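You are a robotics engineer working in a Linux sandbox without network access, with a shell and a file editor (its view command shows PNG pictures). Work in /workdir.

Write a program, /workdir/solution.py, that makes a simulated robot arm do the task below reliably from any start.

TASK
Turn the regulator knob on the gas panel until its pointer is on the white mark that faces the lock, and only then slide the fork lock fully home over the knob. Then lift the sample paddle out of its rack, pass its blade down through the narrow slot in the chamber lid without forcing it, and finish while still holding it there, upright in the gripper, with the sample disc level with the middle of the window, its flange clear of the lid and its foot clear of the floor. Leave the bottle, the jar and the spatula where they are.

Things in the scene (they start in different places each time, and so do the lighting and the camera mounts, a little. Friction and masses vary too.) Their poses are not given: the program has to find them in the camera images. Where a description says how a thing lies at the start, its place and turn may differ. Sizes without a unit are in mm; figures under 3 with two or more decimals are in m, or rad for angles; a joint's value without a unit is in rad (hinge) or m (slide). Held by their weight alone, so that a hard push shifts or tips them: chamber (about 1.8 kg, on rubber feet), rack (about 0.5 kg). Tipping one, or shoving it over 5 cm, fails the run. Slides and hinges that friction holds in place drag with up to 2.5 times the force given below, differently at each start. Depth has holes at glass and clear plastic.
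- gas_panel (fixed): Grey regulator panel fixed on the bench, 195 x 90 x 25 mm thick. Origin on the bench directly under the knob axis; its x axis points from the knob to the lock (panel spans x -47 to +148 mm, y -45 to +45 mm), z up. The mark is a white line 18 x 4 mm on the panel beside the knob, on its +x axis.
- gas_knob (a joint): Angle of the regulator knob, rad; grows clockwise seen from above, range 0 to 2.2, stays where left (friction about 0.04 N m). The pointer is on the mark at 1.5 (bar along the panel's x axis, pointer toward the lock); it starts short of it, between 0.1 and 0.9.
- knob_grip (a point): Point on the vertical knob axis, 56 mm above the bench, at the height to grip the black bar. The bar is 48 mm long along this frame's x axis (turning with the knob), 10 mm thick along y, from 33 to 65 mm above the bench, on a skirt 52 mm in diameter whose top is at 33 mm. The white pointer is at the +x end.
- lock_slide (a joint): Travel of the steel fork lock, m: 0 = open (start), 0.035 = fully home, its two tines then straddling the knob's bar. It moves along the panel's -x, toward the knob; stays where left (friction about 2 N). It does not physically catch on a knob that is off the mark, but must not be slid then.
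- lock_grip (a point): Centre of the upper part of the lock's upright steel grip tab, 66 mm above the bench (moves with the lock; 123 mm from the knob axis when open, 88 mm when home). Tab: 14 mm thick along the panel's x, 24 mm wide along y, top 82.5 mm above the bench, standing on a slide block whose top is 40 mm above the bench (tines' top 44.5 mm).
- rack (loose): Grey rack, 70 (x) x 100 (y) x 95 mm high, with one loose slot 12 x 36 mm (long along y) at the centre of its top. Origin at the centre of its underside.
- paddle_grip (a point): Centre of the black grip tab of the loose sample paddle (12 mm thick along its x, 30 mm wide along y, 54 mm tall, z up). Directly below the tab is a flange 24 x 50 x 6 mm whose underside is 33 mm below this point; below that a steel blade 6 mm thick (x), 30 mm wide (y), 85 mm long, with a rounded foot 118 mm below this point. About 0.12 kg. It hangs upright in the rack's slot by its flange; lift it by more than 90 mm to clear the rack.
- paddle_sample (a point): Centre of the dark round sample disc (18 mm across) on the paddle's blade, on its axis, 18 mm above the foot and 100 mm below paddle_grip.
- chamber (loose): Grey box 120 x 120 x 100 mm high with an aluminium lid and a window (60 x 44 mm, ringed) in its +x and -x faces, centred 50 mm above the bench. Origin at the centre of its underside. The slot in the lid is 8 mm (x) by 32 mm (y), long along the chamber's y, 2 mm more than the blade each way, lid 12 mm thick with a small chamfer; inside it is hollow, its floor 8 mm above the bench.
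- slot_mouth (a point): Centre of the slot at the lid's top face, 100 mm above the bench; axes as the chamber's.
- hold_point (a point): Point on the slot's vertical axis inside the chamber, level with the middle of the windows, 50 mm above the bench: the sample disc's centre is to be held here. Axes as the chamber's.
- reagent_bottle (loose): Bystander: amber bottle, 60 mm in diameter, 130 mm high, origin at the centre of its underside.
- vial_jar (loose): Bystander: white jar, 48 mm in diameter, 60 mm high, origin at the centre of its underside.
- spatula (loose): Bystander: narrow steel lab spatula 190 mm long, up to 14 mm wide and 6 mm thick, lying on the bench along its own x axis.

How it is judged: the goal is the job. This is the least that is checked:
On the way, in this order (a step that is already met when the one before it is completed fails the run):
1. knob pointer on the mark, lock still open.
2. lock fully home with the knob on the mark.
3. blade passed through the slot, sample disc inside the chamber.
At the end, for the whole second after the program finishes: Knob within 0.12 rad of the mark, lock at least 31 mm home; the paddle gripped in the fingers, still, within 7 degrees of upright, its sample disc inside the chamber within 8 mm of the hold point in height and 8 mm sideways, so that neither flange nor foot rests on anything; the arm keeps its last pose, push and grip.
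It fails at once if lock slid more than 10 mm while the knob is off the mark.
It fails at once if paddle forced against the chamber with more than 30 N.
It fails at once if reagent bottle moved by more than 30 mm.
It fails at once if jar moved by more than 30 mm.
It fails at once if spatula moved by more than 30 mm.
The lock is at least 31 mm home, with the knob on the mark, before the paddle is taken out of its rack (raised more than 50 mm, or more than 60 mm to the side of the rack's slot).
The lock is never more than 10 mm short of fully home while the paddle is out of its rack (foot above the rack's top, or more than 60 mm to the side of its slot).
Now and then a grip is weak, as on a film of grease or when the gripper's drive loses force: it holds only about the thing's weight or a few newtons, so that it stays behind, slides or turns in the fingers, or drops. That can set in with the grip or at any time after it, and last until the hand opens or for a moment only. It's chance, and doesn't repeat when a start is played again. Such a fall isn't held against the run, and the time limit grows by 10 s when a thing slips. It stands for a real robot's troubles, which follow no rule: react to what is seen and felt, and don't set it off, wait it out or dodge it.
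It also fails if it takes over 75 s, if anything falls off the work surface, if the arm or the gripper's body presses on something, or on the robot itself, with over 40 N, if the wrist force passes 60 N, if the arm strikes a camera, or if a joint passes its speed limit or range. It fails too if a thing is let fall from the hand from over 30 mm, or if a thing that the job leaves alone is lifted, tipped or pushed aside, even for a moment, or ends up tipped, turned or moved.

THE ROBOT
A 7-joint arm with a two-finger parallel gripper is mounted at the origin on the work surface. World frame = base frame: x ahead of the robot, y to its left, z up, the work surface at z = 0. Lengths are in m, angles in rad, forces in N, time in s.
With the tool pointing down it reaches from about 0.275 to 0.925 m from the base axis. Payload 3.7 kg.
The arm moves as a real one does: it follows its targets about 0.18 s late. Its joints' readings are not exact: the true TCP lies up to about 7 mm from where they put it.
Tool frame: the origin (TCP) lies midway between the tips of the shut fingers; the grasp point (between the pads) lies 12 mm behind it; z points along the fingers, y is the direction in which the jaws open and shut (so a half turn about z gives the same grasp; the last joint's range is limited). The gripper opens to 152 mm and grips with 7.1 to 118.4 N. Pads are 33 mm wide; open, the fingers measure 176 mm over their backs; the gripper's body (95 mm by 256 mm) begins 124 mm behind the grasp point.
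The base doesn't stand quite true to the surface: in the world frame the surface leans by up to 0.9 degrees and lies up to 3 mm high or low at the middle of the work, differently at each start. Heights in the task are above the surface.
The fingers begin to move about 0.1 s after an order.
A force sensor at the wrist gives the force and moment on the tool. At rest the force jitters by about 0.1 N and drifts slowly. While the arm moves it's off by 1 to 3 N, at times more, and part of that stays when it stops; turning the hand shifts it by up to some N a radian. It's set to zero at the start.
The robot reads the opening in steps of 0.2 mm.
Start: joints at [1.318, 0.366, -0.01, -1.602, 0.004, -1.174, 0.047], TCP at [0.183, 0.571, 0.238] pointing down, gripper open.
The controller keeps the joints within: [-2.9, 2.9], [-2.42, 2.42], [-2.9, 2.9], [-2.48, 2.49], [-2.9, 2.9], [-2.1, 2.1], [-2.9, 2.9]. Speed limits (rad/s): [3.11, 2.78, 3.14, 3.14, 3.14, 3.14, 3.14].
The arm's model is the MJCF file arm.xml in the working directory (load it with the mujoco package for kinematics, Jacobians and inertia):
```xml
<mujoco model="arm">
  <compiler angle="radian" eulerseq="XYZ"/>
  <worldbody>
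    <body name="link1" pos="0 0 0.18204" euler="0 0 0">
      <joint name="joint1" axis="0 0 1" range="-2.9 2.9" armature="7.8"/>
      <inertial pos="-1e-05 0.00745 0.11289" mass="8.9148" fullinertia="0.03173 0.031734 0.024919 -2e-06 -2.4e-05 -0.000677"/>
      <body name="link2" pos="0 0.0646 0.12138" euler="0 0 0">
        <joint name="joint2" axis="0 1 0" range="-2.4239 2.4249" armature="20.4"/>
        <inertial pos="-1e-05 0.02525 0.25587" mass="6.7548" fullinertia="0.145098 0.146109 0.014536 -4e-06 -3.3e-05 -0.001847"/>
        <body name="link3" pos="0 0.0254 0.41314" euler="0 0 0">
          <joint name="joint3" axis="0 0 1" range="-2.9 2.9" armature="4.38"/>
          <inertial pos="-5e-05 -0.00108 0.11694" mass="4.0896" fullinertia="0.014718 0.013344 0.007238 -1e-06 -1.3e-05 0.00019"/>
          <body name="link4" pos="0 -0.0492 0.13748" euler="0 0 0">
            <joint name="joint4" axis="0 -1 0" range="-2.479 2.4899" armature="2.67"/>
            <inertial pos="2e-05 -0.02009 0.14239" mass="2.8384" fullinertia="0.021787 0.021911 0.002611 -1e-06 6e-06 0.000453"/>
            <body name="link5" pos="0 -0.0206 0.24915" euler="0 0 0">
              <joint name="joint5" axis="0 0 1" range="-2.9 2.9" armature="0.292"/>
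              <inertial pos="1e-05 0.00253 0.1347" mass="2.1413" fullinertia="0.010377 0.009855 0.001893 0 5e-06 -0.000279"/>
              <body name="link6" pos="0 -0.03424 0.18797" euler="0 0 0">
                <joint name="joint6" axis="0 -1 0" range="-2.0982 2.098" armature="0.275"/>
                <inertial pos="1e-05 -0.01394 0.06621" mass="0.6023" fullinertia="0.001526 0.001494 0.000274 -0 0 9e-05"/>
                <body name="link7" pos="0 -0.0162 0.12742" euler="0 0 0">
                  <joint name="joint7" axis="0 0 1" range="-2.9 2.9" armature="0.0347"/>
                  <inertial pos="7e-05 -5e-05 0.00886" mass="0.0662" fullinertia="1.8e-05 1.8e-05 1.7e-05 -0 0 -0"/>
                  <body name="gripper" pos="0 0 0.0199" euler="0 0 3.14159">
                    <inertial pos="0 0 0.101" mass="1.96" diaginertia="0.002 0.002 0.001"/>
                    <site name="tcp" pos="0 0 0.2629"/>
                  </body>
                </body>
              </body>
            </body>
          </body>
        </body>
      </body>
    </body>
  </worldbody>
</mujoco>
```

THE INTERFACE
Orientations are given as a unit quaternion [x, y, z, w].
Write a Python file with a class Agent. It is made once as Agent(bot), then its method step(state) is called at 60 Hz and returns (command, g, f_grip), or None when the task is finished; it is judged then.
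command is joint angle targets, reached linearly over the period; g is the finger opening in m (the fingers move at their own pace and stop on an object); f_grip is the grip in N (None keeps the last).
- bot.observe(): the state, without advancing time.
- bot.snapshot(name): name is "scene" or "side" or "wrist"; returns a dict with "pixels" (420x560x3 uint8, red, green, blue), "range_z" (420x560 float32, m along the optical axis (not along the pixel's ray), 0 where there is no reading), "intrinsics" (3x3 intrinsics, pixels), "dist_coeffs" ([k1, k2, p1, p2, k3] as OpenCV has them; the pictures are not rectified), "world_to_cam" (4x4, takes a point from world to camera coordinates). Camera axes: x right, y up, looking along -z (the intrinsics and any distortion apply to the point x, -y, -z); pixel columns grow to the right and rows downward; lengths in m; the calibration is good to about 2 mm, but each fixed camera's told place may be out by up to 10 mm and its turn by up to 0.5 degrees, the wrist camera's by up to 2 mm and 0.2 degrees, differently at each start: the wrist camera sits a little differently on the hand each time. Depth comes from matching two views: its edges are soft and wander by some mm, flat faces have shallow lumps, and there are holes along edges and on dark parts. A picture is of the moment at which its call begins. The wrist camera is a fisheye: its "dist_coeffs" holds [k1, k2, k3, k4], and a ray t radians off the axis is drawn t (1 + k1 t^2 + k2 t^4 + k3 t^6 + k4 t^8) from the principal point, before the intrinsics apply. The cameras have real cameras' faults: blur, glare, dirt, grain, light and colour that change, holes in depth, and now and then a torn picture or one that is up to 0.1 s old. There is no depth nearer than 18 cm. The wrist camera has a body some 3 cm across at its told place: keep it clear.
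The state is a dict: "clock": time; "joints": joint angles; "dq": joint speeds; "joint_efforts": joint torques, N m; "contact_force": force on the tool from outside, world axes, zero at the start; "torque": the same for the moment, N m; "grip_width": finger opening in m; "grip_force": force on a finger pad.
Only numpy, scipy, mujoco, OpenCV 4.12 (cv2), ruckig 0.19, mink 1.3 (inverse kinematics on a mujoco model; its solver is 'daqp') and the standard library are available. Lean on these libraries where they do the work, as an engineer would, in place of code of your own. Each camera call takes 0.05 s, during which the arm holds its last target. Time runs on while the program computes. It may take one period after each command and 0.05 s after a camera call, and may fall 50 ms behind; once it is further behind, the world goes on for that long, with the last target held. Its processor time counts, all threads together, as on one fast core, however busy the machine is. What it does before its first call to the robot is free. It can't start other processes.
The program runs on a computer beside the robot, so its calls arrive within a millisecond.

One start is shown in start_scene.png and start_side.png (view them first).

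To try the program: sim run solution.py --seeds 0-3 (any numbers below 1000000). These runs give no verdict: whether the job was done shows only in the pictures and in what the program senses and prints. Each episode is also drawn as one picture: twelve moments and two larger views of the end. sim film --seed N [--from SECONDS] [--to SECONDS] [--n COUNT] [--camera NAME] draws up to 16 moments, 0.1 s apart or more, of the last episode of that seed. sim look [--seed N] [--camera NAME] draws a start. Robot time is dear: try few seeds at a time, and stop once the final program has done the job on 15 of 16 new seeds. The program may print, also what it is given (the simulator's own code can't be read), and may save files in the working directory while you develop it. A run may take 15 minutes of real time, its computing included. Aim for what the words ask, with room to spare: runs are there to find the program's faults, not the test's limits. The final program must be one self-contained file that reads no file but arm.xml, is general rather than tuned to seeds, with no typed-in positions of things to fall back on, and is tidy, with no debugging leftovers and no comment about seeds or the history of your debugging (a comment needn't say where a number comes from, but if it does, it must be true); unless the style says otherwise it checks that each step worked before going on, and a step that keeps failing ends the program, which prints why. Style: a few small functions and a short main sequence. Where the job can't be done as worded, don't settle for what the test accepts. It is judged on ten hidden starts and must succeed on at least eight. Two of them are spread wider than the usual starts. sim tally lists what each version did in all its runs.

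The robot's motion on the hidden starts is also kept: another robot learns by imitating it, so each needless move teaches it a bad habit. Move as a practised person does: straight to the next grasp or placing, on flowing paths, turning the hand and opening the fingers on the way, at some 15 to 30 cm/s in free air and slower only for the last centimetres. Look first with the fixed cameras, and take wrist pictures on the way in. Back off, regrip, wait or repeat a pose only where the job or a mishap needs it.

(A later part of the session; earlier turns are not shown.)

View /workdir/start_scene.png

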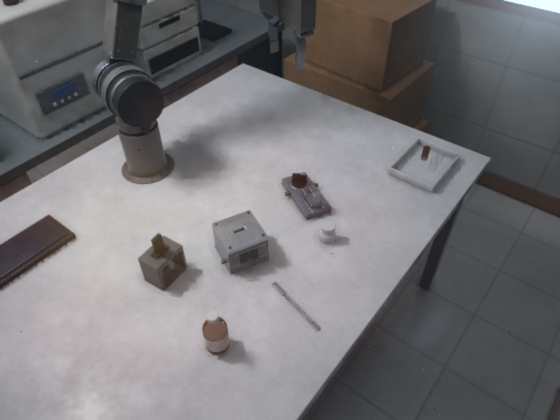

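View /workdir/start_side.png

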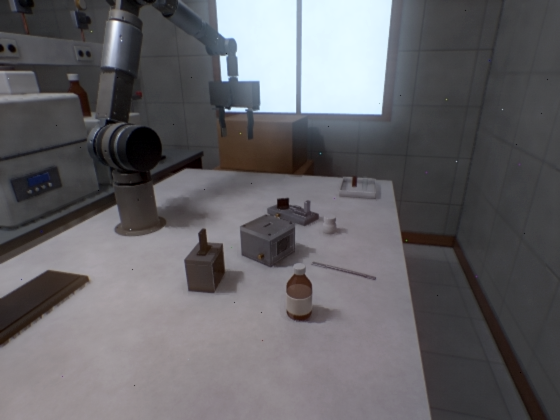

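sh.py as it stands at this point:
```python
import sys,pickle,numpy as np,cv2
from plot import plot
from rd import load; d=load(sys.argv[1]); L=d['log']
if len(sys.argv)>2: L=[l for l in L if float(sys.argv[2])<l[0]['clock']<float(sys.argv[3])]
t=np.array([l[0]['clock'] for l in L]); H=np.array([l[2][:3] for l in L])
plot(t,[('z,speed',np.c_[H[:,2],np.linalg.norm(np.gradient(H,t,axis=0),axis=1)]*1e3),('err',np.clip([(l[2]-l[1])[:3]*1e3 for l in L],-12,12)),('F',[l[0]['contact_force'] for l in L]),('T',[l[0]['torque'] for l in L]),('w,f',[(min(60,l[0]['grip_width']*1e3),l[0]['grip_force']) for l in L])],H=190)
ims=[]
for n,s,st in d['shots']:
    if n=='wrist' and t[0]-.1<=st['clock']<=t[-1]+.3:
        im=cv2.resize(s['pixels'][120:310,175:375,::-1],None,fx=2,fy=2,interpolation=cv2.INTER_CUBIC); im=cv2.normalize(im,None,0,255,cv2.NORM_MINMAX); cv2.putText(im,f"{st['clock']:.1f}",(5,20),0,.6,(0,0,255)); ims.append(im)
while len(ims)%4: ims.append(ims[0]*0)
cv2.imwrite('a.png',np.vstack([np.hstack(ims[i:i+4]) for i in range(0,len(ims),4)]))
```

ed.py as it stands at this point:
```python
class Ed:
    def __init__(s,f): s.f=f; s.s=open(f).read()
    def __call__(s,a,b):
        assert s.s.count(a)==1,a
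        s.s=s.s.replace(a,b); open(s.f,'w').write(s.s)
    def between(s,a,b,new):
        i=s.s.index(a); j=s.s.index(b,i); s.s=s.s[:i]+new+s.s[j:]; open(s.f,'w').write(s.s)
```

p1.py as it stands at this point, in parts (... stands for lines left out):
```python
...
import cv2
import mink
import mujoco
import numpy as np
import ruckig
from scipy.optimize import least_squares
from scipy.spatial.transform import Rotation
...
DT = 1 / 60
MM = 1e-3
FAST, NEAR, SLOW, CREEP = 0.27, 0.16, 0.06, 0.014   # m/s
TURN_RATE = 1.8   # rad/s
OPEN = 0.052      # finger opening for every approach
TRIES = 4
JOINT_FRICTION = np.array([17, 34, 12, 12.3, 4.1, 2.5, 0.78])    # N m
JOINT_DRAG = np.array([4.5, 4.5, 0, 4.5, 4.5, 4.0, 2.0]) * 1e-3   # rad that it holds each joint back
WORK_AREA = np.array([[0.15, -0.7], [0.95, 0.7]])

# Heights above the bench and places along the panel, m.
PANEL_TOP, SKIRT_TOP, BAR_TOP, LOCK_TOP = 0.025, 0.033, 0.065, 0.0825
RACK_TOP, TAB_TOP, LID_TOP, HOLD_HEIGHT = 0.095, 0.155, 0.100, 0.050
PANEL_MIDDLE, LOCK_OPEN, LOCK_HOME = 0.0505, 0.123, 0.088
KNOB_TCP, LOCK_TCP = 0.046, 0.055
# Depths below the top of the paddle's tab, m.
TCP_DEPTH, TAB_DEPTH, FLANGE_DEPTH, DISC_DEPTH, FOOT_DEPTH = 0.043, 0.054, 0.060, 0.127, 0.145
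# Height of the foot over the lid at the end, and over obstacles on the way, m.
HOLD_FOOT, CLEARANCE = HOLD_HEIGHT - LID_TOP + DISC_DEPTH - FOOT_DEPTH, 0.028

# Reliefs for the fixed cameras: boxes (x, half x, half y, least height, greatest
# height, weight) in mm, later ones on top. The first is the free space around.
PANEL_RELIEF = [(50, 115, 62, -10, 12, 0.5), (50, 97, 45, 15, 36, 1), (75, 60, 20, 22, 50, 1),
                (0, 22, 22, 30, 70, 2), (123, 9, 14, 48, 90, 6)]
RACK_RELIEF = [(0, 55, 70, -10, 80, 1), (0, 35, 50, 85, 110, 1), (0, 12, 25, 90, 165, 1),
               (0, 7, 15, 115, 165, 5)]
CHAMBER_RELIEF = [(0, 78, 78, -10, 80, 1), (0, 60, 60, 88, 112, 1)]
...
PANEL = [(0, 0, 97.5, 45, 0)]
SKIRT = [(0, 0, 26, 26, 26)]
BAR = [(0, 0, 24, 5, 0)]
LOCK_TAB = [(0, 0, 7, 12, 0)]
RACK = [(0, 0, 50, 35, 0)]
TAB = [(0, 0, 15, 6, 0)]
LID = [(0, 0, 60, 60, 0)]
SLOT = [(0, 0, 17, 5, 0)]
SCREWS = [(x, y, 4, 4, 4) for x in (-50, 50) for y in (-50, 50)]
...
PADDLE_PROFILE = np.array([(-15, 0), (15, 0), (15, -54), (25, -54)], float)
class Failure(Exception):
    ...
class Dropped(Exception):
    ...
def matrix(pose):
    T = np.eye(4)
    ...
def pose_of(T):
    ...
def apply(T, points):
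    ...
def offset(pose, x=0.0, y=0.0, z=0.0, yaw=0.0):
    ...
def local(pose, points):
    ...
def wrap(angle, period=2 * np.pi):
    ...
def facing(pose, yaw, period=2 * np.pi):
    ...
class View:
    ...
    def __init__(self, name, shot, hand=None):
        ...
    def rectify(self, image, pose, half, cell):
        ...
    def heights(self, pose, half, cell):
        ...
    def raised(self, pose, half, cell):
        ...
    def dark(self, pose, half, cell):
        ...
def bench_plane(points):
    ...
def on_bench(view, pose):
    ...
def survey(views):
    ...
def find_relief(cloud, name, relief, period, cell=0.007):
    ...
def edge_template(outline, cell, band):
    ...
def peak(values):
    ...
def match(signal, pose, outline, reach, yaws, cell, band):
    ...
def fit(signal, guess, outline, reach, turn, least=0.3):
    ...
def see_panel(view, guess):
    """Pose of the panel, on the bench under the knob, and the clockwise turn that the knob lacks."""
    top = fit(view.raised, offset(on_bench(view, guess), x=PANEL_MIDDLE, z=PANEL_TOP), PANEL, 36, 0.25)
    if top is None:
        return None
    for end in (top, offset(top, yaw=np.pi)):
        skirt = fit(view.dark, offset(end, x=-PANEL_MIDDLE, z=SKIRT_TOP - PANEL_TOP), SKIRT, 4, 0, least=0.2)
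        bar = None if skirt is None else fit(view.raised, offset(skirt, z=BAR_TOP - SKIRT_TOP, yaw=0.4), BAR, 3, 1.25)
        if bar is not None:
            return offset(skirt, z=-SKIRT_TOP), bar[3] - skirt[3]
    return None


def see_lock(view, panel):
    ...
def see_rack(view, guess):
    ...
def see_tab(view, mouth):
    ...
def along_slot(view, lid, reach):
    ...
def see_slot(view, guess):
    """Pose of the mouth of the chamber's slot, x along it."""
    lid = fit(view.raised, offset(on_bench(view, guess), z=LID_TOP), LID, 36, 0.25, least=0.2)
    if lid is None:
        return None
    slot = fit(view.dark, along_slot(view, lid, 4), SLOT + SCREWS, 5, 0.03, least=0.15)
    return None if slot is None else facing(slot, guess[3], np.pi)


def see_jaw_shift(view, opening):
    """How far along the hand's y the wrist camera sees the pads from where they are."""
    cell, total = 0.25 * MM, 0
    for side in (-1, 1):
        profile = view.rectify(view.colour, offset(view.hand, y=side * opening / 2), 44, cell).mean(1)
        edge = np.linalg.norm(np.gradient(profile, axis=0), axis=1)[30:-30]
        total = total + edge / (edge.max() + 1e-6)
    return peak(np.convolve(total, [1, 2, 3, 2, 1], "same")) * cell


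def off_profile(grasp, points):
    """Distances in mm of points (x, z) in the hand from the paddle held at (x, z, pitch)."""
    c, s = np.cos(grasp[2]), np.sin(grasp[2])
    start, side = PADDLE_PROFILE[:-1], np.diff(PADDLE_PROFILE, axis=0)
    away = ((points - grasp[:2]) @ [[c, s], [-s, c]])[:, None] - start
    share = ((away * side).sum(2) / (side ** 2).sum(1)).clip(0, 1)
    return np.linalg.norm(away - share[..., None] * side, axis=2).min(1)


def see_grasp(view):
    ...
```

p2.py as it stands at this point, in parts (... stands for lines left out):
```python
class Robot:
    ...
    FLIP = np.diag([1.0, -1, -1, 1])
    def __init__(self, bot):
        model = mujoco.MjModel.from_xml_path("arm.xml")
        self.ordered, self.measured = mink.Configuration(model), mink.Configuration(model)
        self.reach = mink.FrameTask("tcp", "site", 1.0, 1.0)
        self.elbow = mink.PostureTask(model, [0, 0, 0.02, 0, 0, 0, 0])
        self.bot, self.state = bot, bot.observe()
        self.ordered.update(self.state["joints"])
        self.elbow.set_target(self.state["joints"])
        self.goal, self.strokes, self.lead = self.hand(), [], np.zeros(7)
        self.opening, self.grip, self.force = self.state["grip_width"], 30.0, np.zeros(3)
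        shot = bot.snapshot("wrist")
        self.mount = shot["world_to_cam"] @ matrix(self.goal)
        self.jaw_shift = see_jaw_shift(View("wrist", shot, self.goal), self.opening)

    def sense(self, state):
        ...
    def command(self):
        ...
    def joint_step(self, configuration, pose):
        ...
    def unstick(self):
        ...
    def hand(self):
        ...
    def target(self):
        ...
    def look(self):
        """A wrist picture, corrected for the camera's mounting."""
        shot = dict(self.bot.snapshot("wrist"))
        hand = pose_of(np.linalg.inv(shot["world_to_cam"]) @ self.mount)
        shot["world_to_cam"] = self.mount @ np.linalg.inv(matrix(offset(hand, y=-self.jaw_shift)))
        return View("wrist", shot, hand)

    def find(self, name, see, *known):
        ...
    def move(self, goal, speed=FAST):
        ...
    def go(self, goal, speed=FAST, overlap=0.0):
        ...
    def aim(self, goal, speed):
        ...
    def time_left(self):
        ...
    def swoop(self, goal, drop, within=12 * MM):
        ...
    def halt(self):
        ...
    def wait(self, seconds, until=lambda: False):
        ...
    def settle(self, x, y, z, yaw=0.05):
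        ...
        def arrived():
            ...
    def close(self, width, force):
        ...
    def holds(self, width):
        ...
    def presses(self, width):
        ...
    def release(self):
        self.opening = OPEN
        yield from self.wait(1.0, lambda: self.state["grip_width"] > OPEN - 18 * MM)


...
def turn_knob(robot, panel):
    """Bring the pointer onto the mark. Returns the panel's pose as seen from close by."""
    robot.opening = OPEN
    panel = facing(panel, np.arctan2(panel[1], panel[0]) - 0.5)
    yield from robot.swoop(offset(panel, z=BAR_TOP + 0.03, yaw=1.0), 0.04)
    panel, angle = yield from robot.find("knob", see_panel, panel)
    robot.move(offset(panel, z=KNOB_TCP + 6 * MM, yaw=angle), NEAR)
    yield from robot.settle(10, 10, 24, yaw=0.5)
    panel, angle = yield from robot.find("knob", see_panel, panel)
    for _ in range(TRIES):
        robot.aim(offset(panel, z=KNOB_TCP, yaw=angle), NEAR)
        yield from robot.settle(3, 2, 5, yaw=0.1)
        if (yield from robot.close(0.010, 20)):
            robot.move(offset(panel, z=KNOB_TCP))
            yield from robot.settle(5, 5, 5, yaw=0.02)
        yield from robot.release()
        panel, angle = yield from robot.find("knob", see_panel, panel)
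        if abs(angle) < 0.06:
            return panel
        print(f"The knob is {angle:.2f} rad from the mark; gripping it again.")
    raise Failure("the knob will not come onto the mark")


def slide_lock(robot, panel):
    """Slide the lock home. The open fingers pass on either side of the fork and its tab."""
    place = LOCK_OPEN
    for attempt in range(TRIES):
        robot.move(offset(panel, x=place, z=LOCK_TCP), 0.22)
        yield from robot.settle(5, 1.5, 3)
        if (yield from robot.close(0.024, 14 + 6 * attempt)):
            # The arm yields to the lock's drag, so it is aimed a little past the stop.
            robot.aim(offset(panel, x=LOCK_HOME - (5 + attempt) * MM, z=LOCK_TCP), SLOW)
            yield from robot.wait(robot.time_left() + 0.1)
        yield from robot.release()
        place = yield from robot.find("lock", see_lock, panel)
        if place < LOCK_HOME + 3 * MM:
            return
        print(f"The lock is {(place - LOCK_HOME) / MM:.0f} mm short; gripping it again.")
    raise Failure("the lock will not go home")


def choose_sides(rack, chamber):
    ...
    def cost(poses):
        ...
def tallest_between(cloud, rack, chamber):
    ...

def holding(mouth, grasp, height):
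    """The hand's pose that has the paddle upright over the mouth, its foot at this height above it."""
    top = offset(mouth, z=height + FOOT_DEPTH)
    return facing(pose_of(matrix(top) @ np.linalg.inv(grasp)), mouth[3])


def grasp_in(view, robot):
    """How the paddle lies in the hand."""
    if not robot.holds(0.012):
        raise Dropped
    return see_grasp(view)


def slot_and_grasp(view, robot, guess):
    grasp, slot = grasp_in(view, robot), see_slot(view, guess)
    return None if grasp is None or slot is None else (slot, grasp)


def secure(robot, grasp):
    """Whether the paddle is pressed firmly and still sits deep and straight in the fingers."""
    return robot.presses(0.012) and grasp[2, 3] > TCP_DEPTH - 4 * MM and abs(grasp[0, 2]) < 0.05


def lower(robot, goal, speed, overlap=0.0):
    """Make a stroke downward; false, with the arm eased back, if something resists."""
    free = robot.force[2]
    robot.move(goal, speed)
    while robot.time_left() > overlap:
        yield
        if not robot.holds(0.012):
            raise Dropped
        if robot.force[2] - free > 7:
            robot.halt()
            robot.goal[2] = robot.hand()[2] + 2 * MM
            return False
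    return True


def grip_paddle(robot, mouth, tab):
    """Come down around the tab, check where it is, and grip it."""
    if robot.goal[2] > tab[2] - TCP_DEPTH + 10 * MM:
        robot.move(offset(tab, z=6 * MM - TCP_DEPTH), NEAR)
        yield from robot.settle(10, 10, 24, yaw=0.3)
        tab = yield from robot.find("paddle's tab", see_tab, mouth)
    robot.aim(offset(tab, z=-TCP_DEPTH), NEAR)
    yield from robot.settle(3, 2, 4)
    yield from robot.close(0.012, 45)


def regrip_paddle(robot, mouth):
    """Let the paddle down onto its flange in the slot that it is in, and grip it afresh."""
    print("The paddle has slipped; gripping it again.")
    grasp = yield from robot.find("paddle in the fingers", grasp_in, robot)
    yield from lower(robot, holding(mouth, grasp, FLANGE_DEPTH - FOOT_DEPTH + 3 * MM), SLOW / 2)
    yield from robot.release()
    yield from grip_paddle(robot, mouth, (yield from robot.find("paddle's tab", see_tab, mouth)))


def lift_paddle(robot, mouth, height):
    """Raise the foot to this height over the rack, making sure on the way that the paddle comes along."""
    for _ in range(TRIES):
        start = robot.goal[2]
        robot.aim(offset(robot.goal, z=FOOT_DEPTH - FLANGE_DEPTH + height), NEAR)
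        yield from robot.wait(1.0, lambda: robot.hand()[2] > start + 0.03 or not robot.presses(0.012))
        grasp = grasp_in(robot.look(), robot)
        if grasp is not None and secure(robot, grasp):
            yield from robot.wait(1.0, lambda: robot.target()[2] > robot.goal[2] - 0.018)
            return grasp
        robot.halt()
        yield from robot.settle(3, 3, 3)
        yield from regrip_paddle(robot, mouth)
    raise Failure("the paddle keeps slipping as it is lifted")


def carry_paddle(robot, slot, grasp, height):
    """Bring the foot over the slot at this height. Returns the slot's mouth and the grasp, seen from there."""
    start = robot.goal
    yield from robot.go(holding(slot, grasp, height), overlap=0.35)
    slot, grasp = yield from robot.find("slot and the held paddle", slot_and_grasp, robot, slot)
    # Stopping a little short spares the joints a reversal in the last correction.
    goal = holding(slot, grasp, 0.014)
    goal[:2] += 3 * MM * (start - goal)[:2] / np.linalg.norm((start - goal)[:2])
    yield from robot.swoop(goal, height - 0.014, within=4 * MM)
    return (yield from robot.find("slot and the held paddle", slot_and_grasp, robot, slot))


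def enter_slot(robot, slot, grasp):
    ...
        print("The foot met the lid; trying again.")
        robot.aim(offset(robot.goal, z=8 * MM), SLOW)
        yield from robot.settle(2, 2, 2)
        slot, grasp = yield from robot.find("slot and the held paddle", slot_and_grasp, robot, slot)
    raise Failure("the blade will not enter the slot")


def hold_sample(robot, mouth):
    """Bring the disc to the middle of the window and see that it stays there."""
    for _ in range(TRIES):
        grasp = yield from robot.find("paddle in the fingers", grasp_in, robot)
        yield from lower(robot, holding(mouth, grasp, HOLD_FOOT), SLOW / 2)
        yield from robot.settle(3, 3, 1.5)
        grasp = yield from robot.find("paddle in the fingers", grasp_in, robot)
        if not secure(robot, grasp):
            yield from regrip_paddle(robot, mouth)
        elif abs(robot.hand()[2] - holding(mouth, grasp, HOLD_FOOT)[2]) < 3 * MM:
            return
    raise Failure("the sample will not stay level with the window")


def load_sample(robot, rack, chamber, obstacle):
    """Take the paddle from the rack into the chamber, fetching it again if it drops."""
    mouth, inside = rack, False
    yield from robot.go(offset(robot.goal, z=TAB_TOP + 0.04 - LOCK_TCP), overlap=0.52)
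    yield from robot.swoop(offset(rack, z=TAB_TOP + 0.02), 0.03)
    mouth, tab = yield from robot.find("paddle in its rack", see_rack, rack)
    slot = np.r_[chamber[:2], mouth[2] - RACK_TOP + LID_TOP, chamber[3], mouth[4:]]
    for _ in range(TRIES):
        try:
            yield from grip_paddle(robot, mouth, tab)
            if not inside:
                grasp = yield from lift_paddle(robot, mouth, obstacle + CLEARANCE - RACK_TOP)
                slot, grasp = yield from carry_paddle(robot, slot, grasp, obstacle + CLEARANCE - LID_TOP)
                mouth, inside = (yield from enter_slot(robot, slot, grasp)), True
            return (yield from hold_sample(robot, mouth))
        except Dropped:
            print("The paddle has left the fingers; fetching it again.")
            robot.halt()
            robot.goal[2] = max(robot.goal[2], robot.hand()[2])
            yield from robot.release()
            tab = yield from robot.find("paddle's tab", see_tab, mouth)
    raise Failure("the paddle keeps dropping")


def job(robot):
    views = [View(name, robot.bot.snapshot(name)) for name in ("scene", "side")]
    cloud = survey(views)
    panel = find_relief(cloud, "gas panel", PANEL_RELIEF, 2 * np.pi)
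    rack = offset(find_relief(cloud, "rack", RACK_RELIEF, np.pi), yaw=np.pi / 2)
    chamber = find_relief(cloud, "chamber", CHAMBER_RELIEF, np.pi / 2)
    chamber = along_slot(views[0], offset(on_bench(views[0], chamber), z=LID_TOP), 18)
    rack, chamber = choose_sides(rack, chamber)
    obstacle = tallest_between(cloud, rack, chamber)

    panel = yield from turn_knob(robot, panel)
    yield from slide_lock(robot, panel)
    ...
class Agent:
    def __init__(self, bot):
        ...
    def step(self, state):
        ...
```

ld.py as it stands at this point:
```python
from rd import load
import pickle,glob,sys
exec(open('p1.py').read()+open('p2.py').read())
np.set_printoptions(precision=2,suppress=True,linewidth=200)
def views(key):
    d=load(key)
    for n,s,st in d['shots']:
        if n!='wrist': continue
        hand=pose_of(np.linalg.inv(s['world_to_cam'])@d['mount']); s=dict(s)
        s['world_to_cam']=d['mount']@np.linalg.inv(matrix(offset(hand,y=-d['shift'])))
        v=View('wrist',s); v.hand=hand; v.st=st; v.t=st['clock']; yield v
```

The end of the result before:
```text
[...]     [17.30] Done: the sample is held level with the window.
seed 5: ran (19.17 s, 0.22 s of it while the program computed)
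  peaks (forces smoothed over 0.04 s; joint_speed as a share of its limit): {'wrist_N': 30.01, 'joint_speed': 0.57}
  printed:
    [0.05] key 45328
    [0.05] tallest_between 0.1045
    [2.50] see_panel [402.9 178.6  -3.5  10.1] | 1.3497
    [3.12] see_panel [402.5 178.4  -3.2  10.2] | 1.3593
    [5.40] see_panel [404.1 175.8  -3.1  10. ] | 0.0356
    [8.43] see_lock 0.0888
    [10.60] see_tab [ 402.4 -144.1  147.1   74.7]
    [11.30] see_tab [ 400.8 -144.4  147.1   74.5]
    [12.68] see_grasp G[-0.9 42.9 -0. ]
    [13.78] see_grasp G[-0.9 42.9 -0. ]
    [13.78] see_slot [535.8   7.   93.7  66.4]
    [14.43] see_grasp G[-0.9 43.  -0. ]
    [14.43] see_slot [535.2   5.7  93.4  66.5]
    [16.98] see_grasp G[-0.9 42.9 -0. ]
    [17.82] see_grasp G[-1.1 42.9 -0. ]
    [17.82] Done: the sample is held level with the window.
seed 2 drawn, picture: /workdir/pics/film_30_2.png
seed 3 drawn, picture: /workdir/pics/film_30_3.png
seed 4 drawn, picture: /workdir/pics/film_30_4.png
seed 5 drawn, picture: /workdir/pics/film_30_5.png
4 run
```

```bash
cd /workdir; python sh.py 45328; sim run dev.py --seeds 6-13 > o.txt; grep -v 'see_.*[]0-9]$\|tallest\|drawn' o.txt
```

View /workdir/b.png

```text
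seed 6: ran (19.32 s, 0.28 s of it while the program computed)
  peaks (forces smoothed over 0.04 s; joint_speed as a share of its limit): {'wrist_N': 27.57, 'joint_speed': 0.57}
  printed:
    [0.05] key 43167
    [17.98] Done: the sample is held level with the window.
seed 7: ran (18.57 s, 0.28 s of it while the program computed)
  peaks (forces smoothed over 0.04 s; joint_speed as a share of its limit): {'wrist_N': 26.45, 'joint_speed': 0.55}
  printed:
    [0.05] key 47019
    [17.22] Done: the sample is held level with the window.
seed 8: ran (19.71 s, 0.31 s of it while the program computed)
  peaks (forces smoothed over 0.04 s; joint_speed as a share of its limit): {'wrist_N': 21.16, 'joint_speed': 0.56}
  printed:
    [0.05] key 42904
    [18.36] Done: the sample is held level with the window.
seed 9: ran (20.76 s, 0.28 s of it while the program computed)
  peaks (forces smoothed over 0.04 s; joint_speed as a share of its limit): {'wrist_N': 14.01, 'joint_speed': 0.57}
  printed:
    [0.05] key 46845
    [19.41] Done: the sample is held level with the window.
seed 10: ran (18.74 s, 0.31 s of it while the program computed)
  peaks (forces smoothed over 0.04 s; joint_speed as a share of its limit): {'wrist_N': 13.54, 'joint_speed': 0.53}
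  printed:
    [0.05] key 46785
    [4.99] see_panel None
    [17.39] Done: the sample is held level with the window.
seed 11: ran (20.38 s, 0.22 s of it while the program computed)
  peaks (forces smoothed over 0.04 s; joint_speed as a share of its limit): {'wrist_N': 24.65, 'joint_speed': 0.57}
  printed:
    [0.05] key 46784
    [19.03] Done: the sample is held level with the window.
seed 12: ran (21.13 s, 0.42 s of it while the program computed)
  peaks (forces smoothed over 0.04 s; joint_speed as a share of its limit): {'wrist_N': 13.71, 'joint_speed': 0.57}
  printed:
    [0.05] key 46930
    [12.57] The paddle has slipped; gripping it again.
    [19.78] Done: the sample is held level with the window.
seed 13: ran (18.56 s, 0.23 s of it while the program computed)
  peaks (forces smoothed over 0.04 s; joint_speed as a share of its limit): {'wrist_N': 14.13, 'joint_speed': 0.57}
  printed:
    [0.05] key 46107
    [17.21] Done: the sample is held level with the window.
8 run
```

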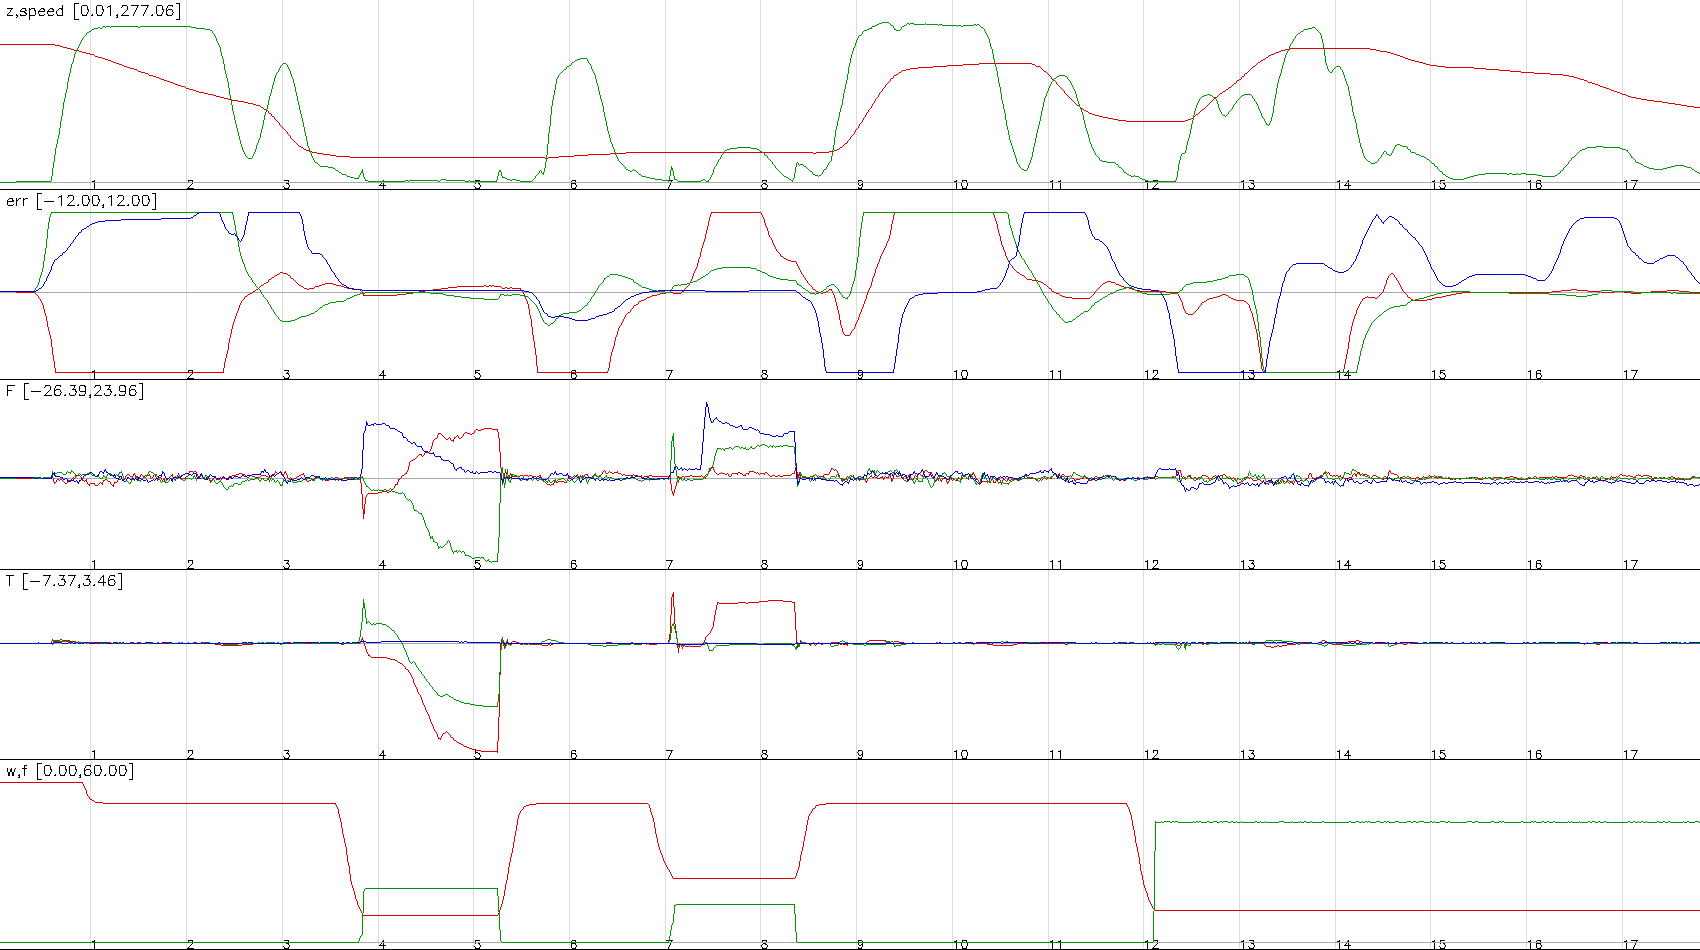

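```bash
cd /workdir; sed -n '/^seed 12: /,/^seed 13/p' o.txt; python sh.py 46930 10 20; cat > t12.py <<'E'
exec(open('ld.py').read())
om=match; S=[]
def match(*a):
    r=om(*a)
    if a[5]==.8:S.append(round(float(r[1]),2))
    return r
for f in sorted(glob.glob('data/r_*')):
    k=f[7:-4]; V=list(views(k)); v=V[0]; tot=0
    for side in(-1,1):
        p=v.rectify(v.colour,offset(v.hand,x=.0165,y=side*(.0762+.0065)),18,.00025)[8:-8].mean(0); e=np.linalg.norm(np.gradient(p,axis=0),axis=1); tot=tot+e/e.max()
    x=peak(np.convolve(tot,[1,2,3,2,1],'same'))*.25
    g=V[3].hand; S.clear(); a=see_panel(V[2],g)[0]; b=see_panel(V[3],g) or see_panel(V[4],g); b=b[0]
    A=(matrix(V[3].hand)-matrix(V[2].hand))[:2,:2]
    L=load(k)['log']; F=lambda t0,t1:round(max(np.linalg.norm(l[0]['contact_force']) for l in L if t0<l[0]['clock']<t1))
    print(k,round(x,2),np.linalg.solve(A,(b-a)[:2])*1e3,F(0,V[3].t),F(V[3].t,9),F(9,V[-3].t),F(V[-3].t,99),S)
E
python t12.py
```

View /workdir/b.png

```text
seed 12: ran (21.13 s, 0.42 s of it while the program computed)
  peaks (forces smoothed over 0.04 s; joint_speed as a share of its limit): {'wrist_N': 13.71, 'joint_speed': 0.57}
  printed:
    [0.05] key 46930
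    [0.05] tallest_between 0.1048
    [2.45] see_panel [482.3 324.3  -5.3  -5.3] | 1.2115
    [3.08] see_panel [482.  323.5  -5.1  -5.7] | 1.2337
    [5.37] see_panel [483.5 322.6  -5.   -5.9] | 0.029
    [8.15] see_lock 0.0886
    [10.63] see_tab [ 555.7 -120.6  153.6  -73.8]
    [11.30] see_tab [ 555.4 -121.4  153.6  -78.7]
    [12.33] see_grasp G[-2.6 42.7 -0. ]
    [12.57] The paddle has slipped; gripping it again.
    [12.57] see_grasp G[-2.7 37.7 -0. ]
    [13.27] see_tab [ 556.3 -119.7  153.6  -79.2]
    [14.72] see_grasp G[-1.5 43.2 -0. ]
    [15.83] see_grasp G[-1.3 43.1 -0. ]
    [15.83] see_slot [ 484.8 -309.2   99.  -110. ]
    [16.38] see_grasp G[-1.3 43.1 -0. ]
    [16.38] see_slot [ 485.2 -308.3   99.2 -109.9]
    [18.93] see_grasp G[-1.1 43.3 -0. ]
    [19.78] see_grasp G[-1.3 43.2 -0. ]
    [19.78] Done: the sample is held level with the window.
seed 13: ran (18.56 s, 0.23 s of it while the program computed)
41496 0.52 [ 0.91 -0.3 ] 13 18 5 3 [0.45, 0.43, 0.65, 0.43, 0.28, 0.68]
42904 -0.87 [-0.18 -0.35] 15 22 4 2 [0.45, 0.43, 0.74, 0.41, 0.21, 0.74]
43167 -0.86 [ 0.33 -1.08] 19 28 5 2 [0.45, 0.43, 0.75, 0.42, 0.27, 0.72]
45328 1.4 [ 2.62 -0.61] 31 24 4 3 [0.44, 0.57, 0.67, 0.37, 0.33, 0.6]
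45527 -0.58 [1.26 0.34] 21 24 5 3 [0.48, 0.47, 0.63, 0.45, 0.24, 0.7]
46107 -0.19 [ 0.09 -0.11] 13 18 5 3 [0.47, 0.56, 0.69, 0.45, 0.28, 0.78]
46784 -1.55 [-0.73 -0.66] 12 27 4 2 [0.45, 0.48, 0.71, 0.45, 0.24, 0.65]
46785 -1.04 [-1.17 -0.45] 10 18 5 3 [0.46, 0.53, 0.62, 0.47, 0.19, 0.05, 0.41, 0.36, 0.77]
46845 -0.09 [ 0.12 -0.16] 14 18 4 2 [0.42, 0.52, 0.65, 0.4, 0.23, 0.64]
46930 -0.08 [1.47 0.91] 13 19 5 2 [0.4, 0.54, 0.73, 0.41, 0.33, 0.71]
47019 -0.71 [0.57 0.25] 11 27 4 3 [0.48, 0.53, 0.67, 0.45, 0.27, 0.65]
47576 -1.55 [-0.83 -0.4 ] 11 15 4 3 [0.48, 0.56, 0.67, 0.47, 0.27, 0.6]
```

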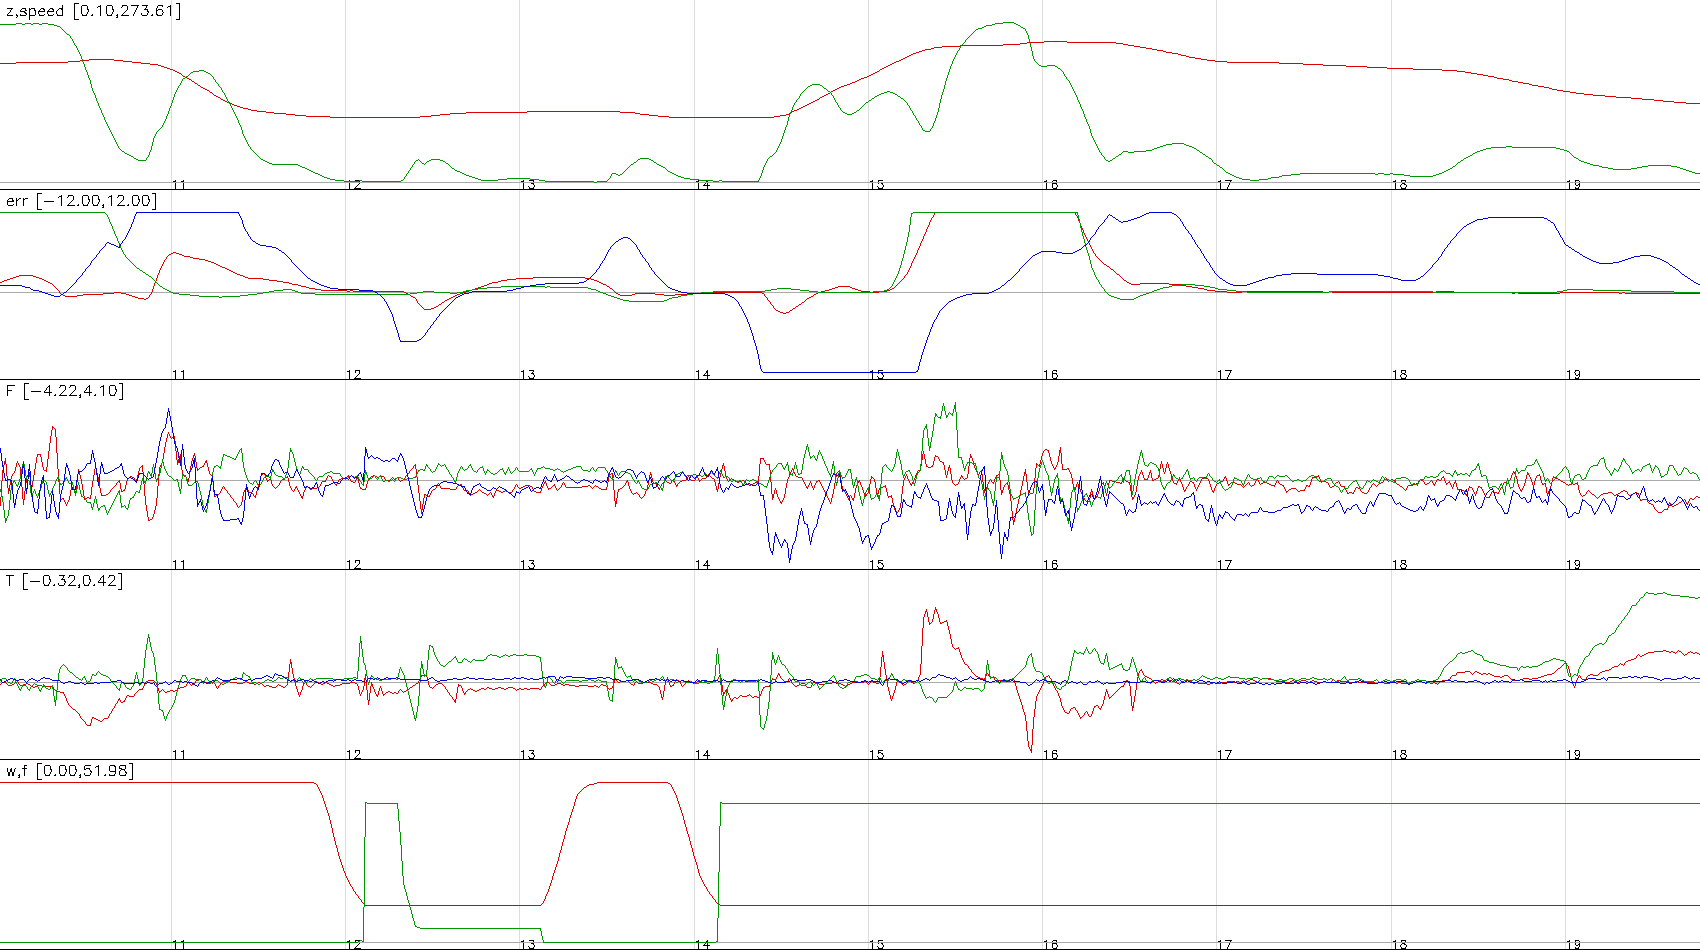

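```bash
cd /workdir; python - <<'E'
from ed import Ed
r=Ed('p1.py')
r.between("def see_jaw_shift","def off_profile",'''def edge_shift(view, poses, length):
    """Common shift, along their x, of the edges of this length that belong on these poses' y axes."""
    cell, total = 0.25 * MM, 0
    for pose in poses:
        patch = view.rectify(view.colour, pose, 44, cell)
        profile = cv2.getRectSubPix(patch, (33, int(length / cell)), (44, 44)).mean(0)
        edge = np.linalg.norm(np.gradient(profile, axis=0), axis=1)
        total = total + edge / (edge.max() + 1e-6)
    return peak(np.convolve(total, [1, 2, 3, 2, 1], "same")) * cell


def see_finger_shift(view, opening):
    """How far, along the hand's x and y, the wrist camera sees the fingertips from where they are."""
    fronts = [offset(view.hand, FINGER_FRONT, side * (opening / 2 + 6.5 * MM)) for side in (-1, 1)]
    pads = [offset(view.hand, y=side * opening / 2, yaw=np.pi / 2) for side in (-1, 1)]
    return np.clip([edge_shift(view, fronts, 5 * MM), edge_shift(view, pads, 22 * MM)], -3 * MM, 3 * MM)


''')
r("TRIES = 4\n","TRIES = 4\nFINGER_FRONT = 0.0157   # x of the fingertips' edge on the camera's side\n")
r("SKIRT, 4, 0, least=0.2)","SKIRT, 4, 0, least=0.1)")
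r("LID, 36, 0.25, least=0.2)","LID, 36, 0.25, least=0.1)")
r=Ed('p2.py')
r("self.jaw_shift = see_jaw_shift(","self.finger_shift = see_finger_shift(")
r("offset(hand, y=-self.jaw_shift)","offset(hand, *-self.finger_shift)")
r("OPEN - 18 * MM","OPEN - 12 * MM")
r.between("    panel = facing(panel, np.arctan2","    robot.move(offset(panel, z=KNOB_TCP + 6",'''    for _ in range(2):   # a second time only if the fixed cameras took one end of the panel for the other
        guess = facing(panel, np.arctan2(panel[1], panel[0]) - 0.5)
        yield from robot.swoop(offset(guess, z=BAR_TOP + 0.03, yaw=1.0), 0.04)
        panel, angle = yield from robot.find("knob", see_panel, guess)
        if abs(panel[3] - guess[3]) < 1:
            break
''')
r.between("def grasp_in(","def grip_paddle(",'''def secure(robot, grasp):
    """Whether the paddle is pressed firmly and still sits deep and straight in the fingers."""
    return robot.presses(TAB_THICKNESS) and grasp[2, 3] > TCP_DEPTH - 4 * MM and abs(grasp[0, 2]) < 0.05


def lower(robot, goal, speed, overlap=0.0):
    """Make a stroke downward; false, with the arm eased back, if something resists."""
    free = robot.force[2]
    robot.move(goal, speed)
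    while robot.time_left() > overlap:
        yield
        if robot.force[2] - free > 6:
            robot.halt()
            robot.goal[2] = robot.hand()[2] + 2 * MM
            robot.unstick()
            return False
    return True


def kept_hold(robot, steps):
    """Run the steps; break off and return false as soon as the fingers shut on nothing."""
    for _ in steps:
        yield
        if robot.state["grip_width"] < TAB_THICKNESS - 3 * MM:
            robot.halt()
            robot.goal[2] = max(robot.goal[2], robot.hand()[2])
            return False
    return True


''')
r.between("        start = robot.goal[2]\n","        robot.halt()\n        yield from robot.settle(3, 3, 3)",'''        robot.aim(offset(robot.goal, z=FOOT_DEPTH - FLANGE_DEPTH + height), NEAR)
        yield from robot.wait(robot.time_left() - 0.32, lambda: not robot.presses(TAB_THICKNESS))
        grasp = yield from robot.find("paddle in the fingers", see_grasp)
        if secure(robot, grasp):
            yield from robot.wait(robot.time_left() - 0.3)
            return grasp
''')
r.between("def hold_sample(","def job(",'''def hold_sample(robot, mouth):
    """Bring the disc to the middle of the window and see that it stays there."""
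    for _ in range(TRIES):
        before = yield from robot.find("paddle in the fingers", see_grasp)
        yield from lower(robot, holding(mouth, before, HOLD_FOOT), SLOW / 2)
        yield from robot.settle(3, 3, 1.5)
        grasp = yield from robot.find("paddle in the fingers", see_grasp)
        if not secure(robot, grasp) or abs(grasp[2, 3] - before[2, 3]) > 1.5 * MM:
            yield from regrip_paddle(robot, mouth)
        elif abs(robot.hand()[2] - holding(mouth, grasp, HOLD_FOOT)[2]) < 3 * MM:
            return
    raise Failure("the sample will not stay level with the window")


def transfer(robot, mouth, tab, slot, obstacle):
    """Take the paddle from the mouth that it hangs in to its place in the chamber."""
    yield from grip_paddle(robot, mouth, tab)
    if mouth is not slot:
        grasp = yield from lift_paddle(robot, mouth, obstacle + CLEARANCE - RACK_TOP)
        slot, grasp = yield from carry_paddle(robot, slot, grasp, obstacle + CLEARANCE - LID_TOP)
        slot = yield from enter_slot(robot, slot, grasp)
    yield from hold_sample(robot, slot)


def load_sample(robot, rack, chamber, obstacle):
    """Fetch and place the paddle; if it drops into either slot, take it up again from there."""
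    yield from robot.go(offset(robot.goal, z=TAB_TOP + 0.04 - LOCK_TCP), overlap=0.52)
    yield from robot.swoop(offset(rack, z=TAB_TOP + 0.02), 0.03, within=20 * MM)
    mouth, tab = yield from robot.find("paddle in its rack", see_rack, rack)
    slot = np.r_[chamber[:2], mouth[2] - RACK_TOP + LID_TOP, chamber[3], mouth[4:]]
    for _ in range(TRIES):
        if (yield from kept_hold(robot, transfer(robot, mouth, tab, slot, obstacle))):
            return
        print("The paddle has left the fingers; looking for it in the nearest slot.")
        yield from robot.release()
        if np.linalg.norm((robot.goal - slot)[:2]) < np.linalg.norm((robot.goal - rack)[:2]):
            mouth = slot = yield from robot.find("chamber's lid", see_slot, slot)
            tab = yield from robot.find("dropped paddle in the chamber", see_tab, slot)
        else:
            mouth, tab = yield from robot.find("dropped paddle in its rack", see_rack, rack)
        yield from robot.go(offset(tab, z=robot.goal[2] - tab[2]), NEAR, overlap=0.2)
    raise Failure("the paddle keeps dropping")


''')
r.s=r.s.replace("grasp_in, robot)","see_grasp)").replace("slot_and_grasp, robot, slot","see_slot_and_grasp, slot").replace("close(0.012,","close(TAB_THICKNESS,").replace("close(0.010,","close(BAR_THICKNESS,")
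r("close(0.024,","close(LOCK_WIDTH,")
r=Ed('p1.py')
r("# Depths below","# Sizes between the jaws, m.\nBAR_THICKNESS, LOCK_WIDTH, TAB_THICKNESS = 0.010, 0.024, 0.012\n# Depths below")
open('p1.py','a').write('''

def see_slot_and_grasp(view, guess):
    slot, grasp = see_slot(view, guess), see_grasp(view)
    return None if slot is None or grasp is None else (slot, grasp)
''')
Ed('dbg.py')("jaw_shift","finger_shift"); Ed('ld.py')("y=-d['shift']","*-d['shift']")
E
cat > inj.py <<'E'
_S=dict(n=0,prev=1,done=set(),until=0,slots=0)
def _inject(a,st,r):
    q,g,f=r; S=_S; z=a.robot.hand()[2]; t=st['clock']
    if S['prev']>=OPEN and g<OPEN: S['n']+=1; S['z']=z
    S['prev']=g
    if S['n']==1: g=max(g,.0135)
    if S['n']==3 and st['grip_force']>5 and 'l' not in S: S['l']=t
    if S['n']==3 and t>S.get('l',99)+.6: g=max(g,.027)
    def once(k,c,d):
        if k not in S['done'] and c: S['done'].add(k); S['until']=t+d; print('INJECT',k)
    once('lift',S['n']==5 and z>S['z']+.004,.3)
    once('in',S['slots']>=3 and z<.148,.06)
    if t<S['until']: g=.014
    return q,g,f
_ss=see_slot
def see_slot(v,g):
    r=_ss(v,g); _S['slots']+=1
    return offset(r,y=.006) if _S['slots']==2 and r is not None else r
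E
cat p1.py p2.py dbg.py inj.py > fault_test.py; rm data/r_*; sim run fault_test.py --seeds 4-5
```

```text
seed 4: ran (33.5 s, 0.25 s of it while the program computed)
  peaks (forces smoothed over 0.04 s; joint_speed as a share of its limit): {'wrist_N': 32.36, 'joint_speed': 0.57}
  printed:
    [0.05] key 41496
    [0.05] tallest_between 0.1058
    [2.50] see_panel [466.5 209.5  -2.8  -7.6] | 1.1964
    [3.13] see_panel [466.6 209.   -2.5  -7.7] | 1.2365
    [5.88] see_panel [466.4 209.8  -2.4  -7.7] | 0.111
    [5.88] The knob is 0.11 rad from the mark; gripping it again.
    [7.35] see_panel [466.3 209.5  -2.3  -7.9] | -0.0121
    [10.45] see_lock 0.1066
    [10.45] The lock is 19 mm short; gripping it again.
    [12.65] see_lock 0.0882
    [14.27] see_tab [623.4   2.5 150.5 -81. ]
    [14.95] see_tab [621.7   1.7 150.6 -83.6]
    [16.18] INJECT lift
    [16.30] see_grasp G[-1. 42. -0.]
    [16.48] The paddle has slipped; gripping it again.
    [16.48] see_grasp G[  1.6  -0.8 -69.2]
    [16.70] The paddle has left the fingers; looking for it in the nearest slot.
    [17.02] see_tab [623.9   3.7 150.6 -85.7]
    [17.72] see_tab [623.9   3.4 150.6 -81.9]
    [19.37] see_grasp G[-0.8 42.8 -0. ]
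    [20.73] see_slot [ 591.5 -328.3   96.2 -106.7]
    [20.73] see_grasp G[-0.9 42.7 -0. ]
    [21.17] see_slot [ 592.  -327.6   96.3 -106.7]
    [21.17] see_grasp G[-0.8 42.6 -0. ]
    [22.52] The foot met the lid; trying again.
    [23.00] see_slot [ 591.9 -327.5   96.3 -106.7]
    [23.00] see_grasp G[-1.4 42.7 20.4]
    [25.60] see_grasp G[-0.8 42.8 -0. ]
    [25.78] INJECT in
    [26.42] see_grasp G[ 1.  15.3 -0. ]
    [26.42] The paddle has slipped; gripping it again.
    [26.42] see_grasp G[ 1.  15.2 -0. ]
    [27.18] see_tab [ 592.8 -327.9  156.3 -106.4]
    [27.58] see_tab [ 591.9 -328.1  156.3 -106.9]
    [28.38] see_grasp G[-1.2 43.1 -0. ]
    [30.08] see_grasp G[-1.4 43.3 -0. ]
    [30.08] see_grasp G[-1.1 43.1 -0. ]
    [31.12] see_grasp G[-1.6 43.2 -0. ]
    [31.12] see_grasp G[-1.3 43.1 -0. ]
    [32.15] see_grasp G[-1.5 43.  -0. ]
    [32.15] Stopped: the sample will not stay level with the window.
seed 5: ran (32.77 s, 0.26 s of it while the program computed)
  peaks (forces smoothed over 0.04 s; joint_speed as a share of its limit): {'wrist_N': 29.78, 'joint_speed': 0.57}
  printed:
    [0.05] key 45328
    [0.05] tallest_between 0.1045
    [2.54] see_panel [402.1 176.6  -3.5   9.5] | 1.3776
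    [3.16] see_panel [402.  176.3  -3.2   9.9] | 1.3837
    [5.97] see_panel [402.1 175.5  -3.1   9.7] | 0.116
    [5.97] The knob is 0.12 rad from the mark; gripping it again.
    [7.47] see_panel [401.8 175.9  -3.1   9.6] | 0.0145
    [10.24] see_lock 0.1069
    [10.24] The lock is 19 mm short; gripping it again.
    [12.47] see_lock 0.0889
    [14.57] see_tab [ 399.2 -144.7  147.2   76.2]
    [15.29] see_tab [ 400.5 -145.7  147.2   75.7]
    [16.51] INJECT lift
    [16.62] see_grasp G[-1.7 42.  -0. ]
    [16.86] The paddle has slipped; gripping it again.
    [16.86] see_grasp G[-1.2 -6.5 -0. ]
    [16.98] The paddle has left the fingers; looking for it in the nearest slot.
    [17.29] see_tab [ 400.  -145.8  147.4   75.2]
    [17.93] see_tab [ 400.8 -145.1  147.4   78.6]
    [19.54] see_grasp G[-1.3 42.6 -0. ]
    [20.39] see_slot [535.2   4.8  93.6  66.3]
    [20.39] see_grasp G[-1.4 42.7 -0. ]
    [20.99] see_slot [534.    3.9  93.4  66.4]
    [20.99] see_grasp G[-1.4 42.6 -0. ]
    [22.24] The foot met the lid; trying again.
    [22.73] see_slot [534.4   3.8  93.5  66.4]
    [22.73] see_grasp G[-1.5 42.7 -0. ]
    [24.24] The foot met the lid; trying again.
    [24.69] see_slot [533.7   4.1  93.5  65.9]
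    [24.69] see_grasp G[-1.2 42.5 -0. ]
    [27.27] see_grasp G[-1.4 42.6 -0. ]
    [27.39] INJECT in
    [28.31] see_grasp G[-0.2 12.8 -0. ]
    [28.31] The paddle has slipped; gripping it again.
    [28.31] see_grasp G[-0.1 12.8 -0. ]
    [29.04] see_tab [532.9   5.4 153.5  66.1]
    [29.54] see_tab [533.2   5.9 153.5  66.9]
    [30.32] see_grasp G[-1.1 42.9 -0. ]
    [31.43] see_grasp G[-1.  43.1 -0. ]
    [31.43] Done: the sample is held level with the window.
seed 4 drawn, picture: /workdir/pics/film_40_4.png
seed 5 drawn, picture: /workdir/pics/film_40_5.png
2 run
```

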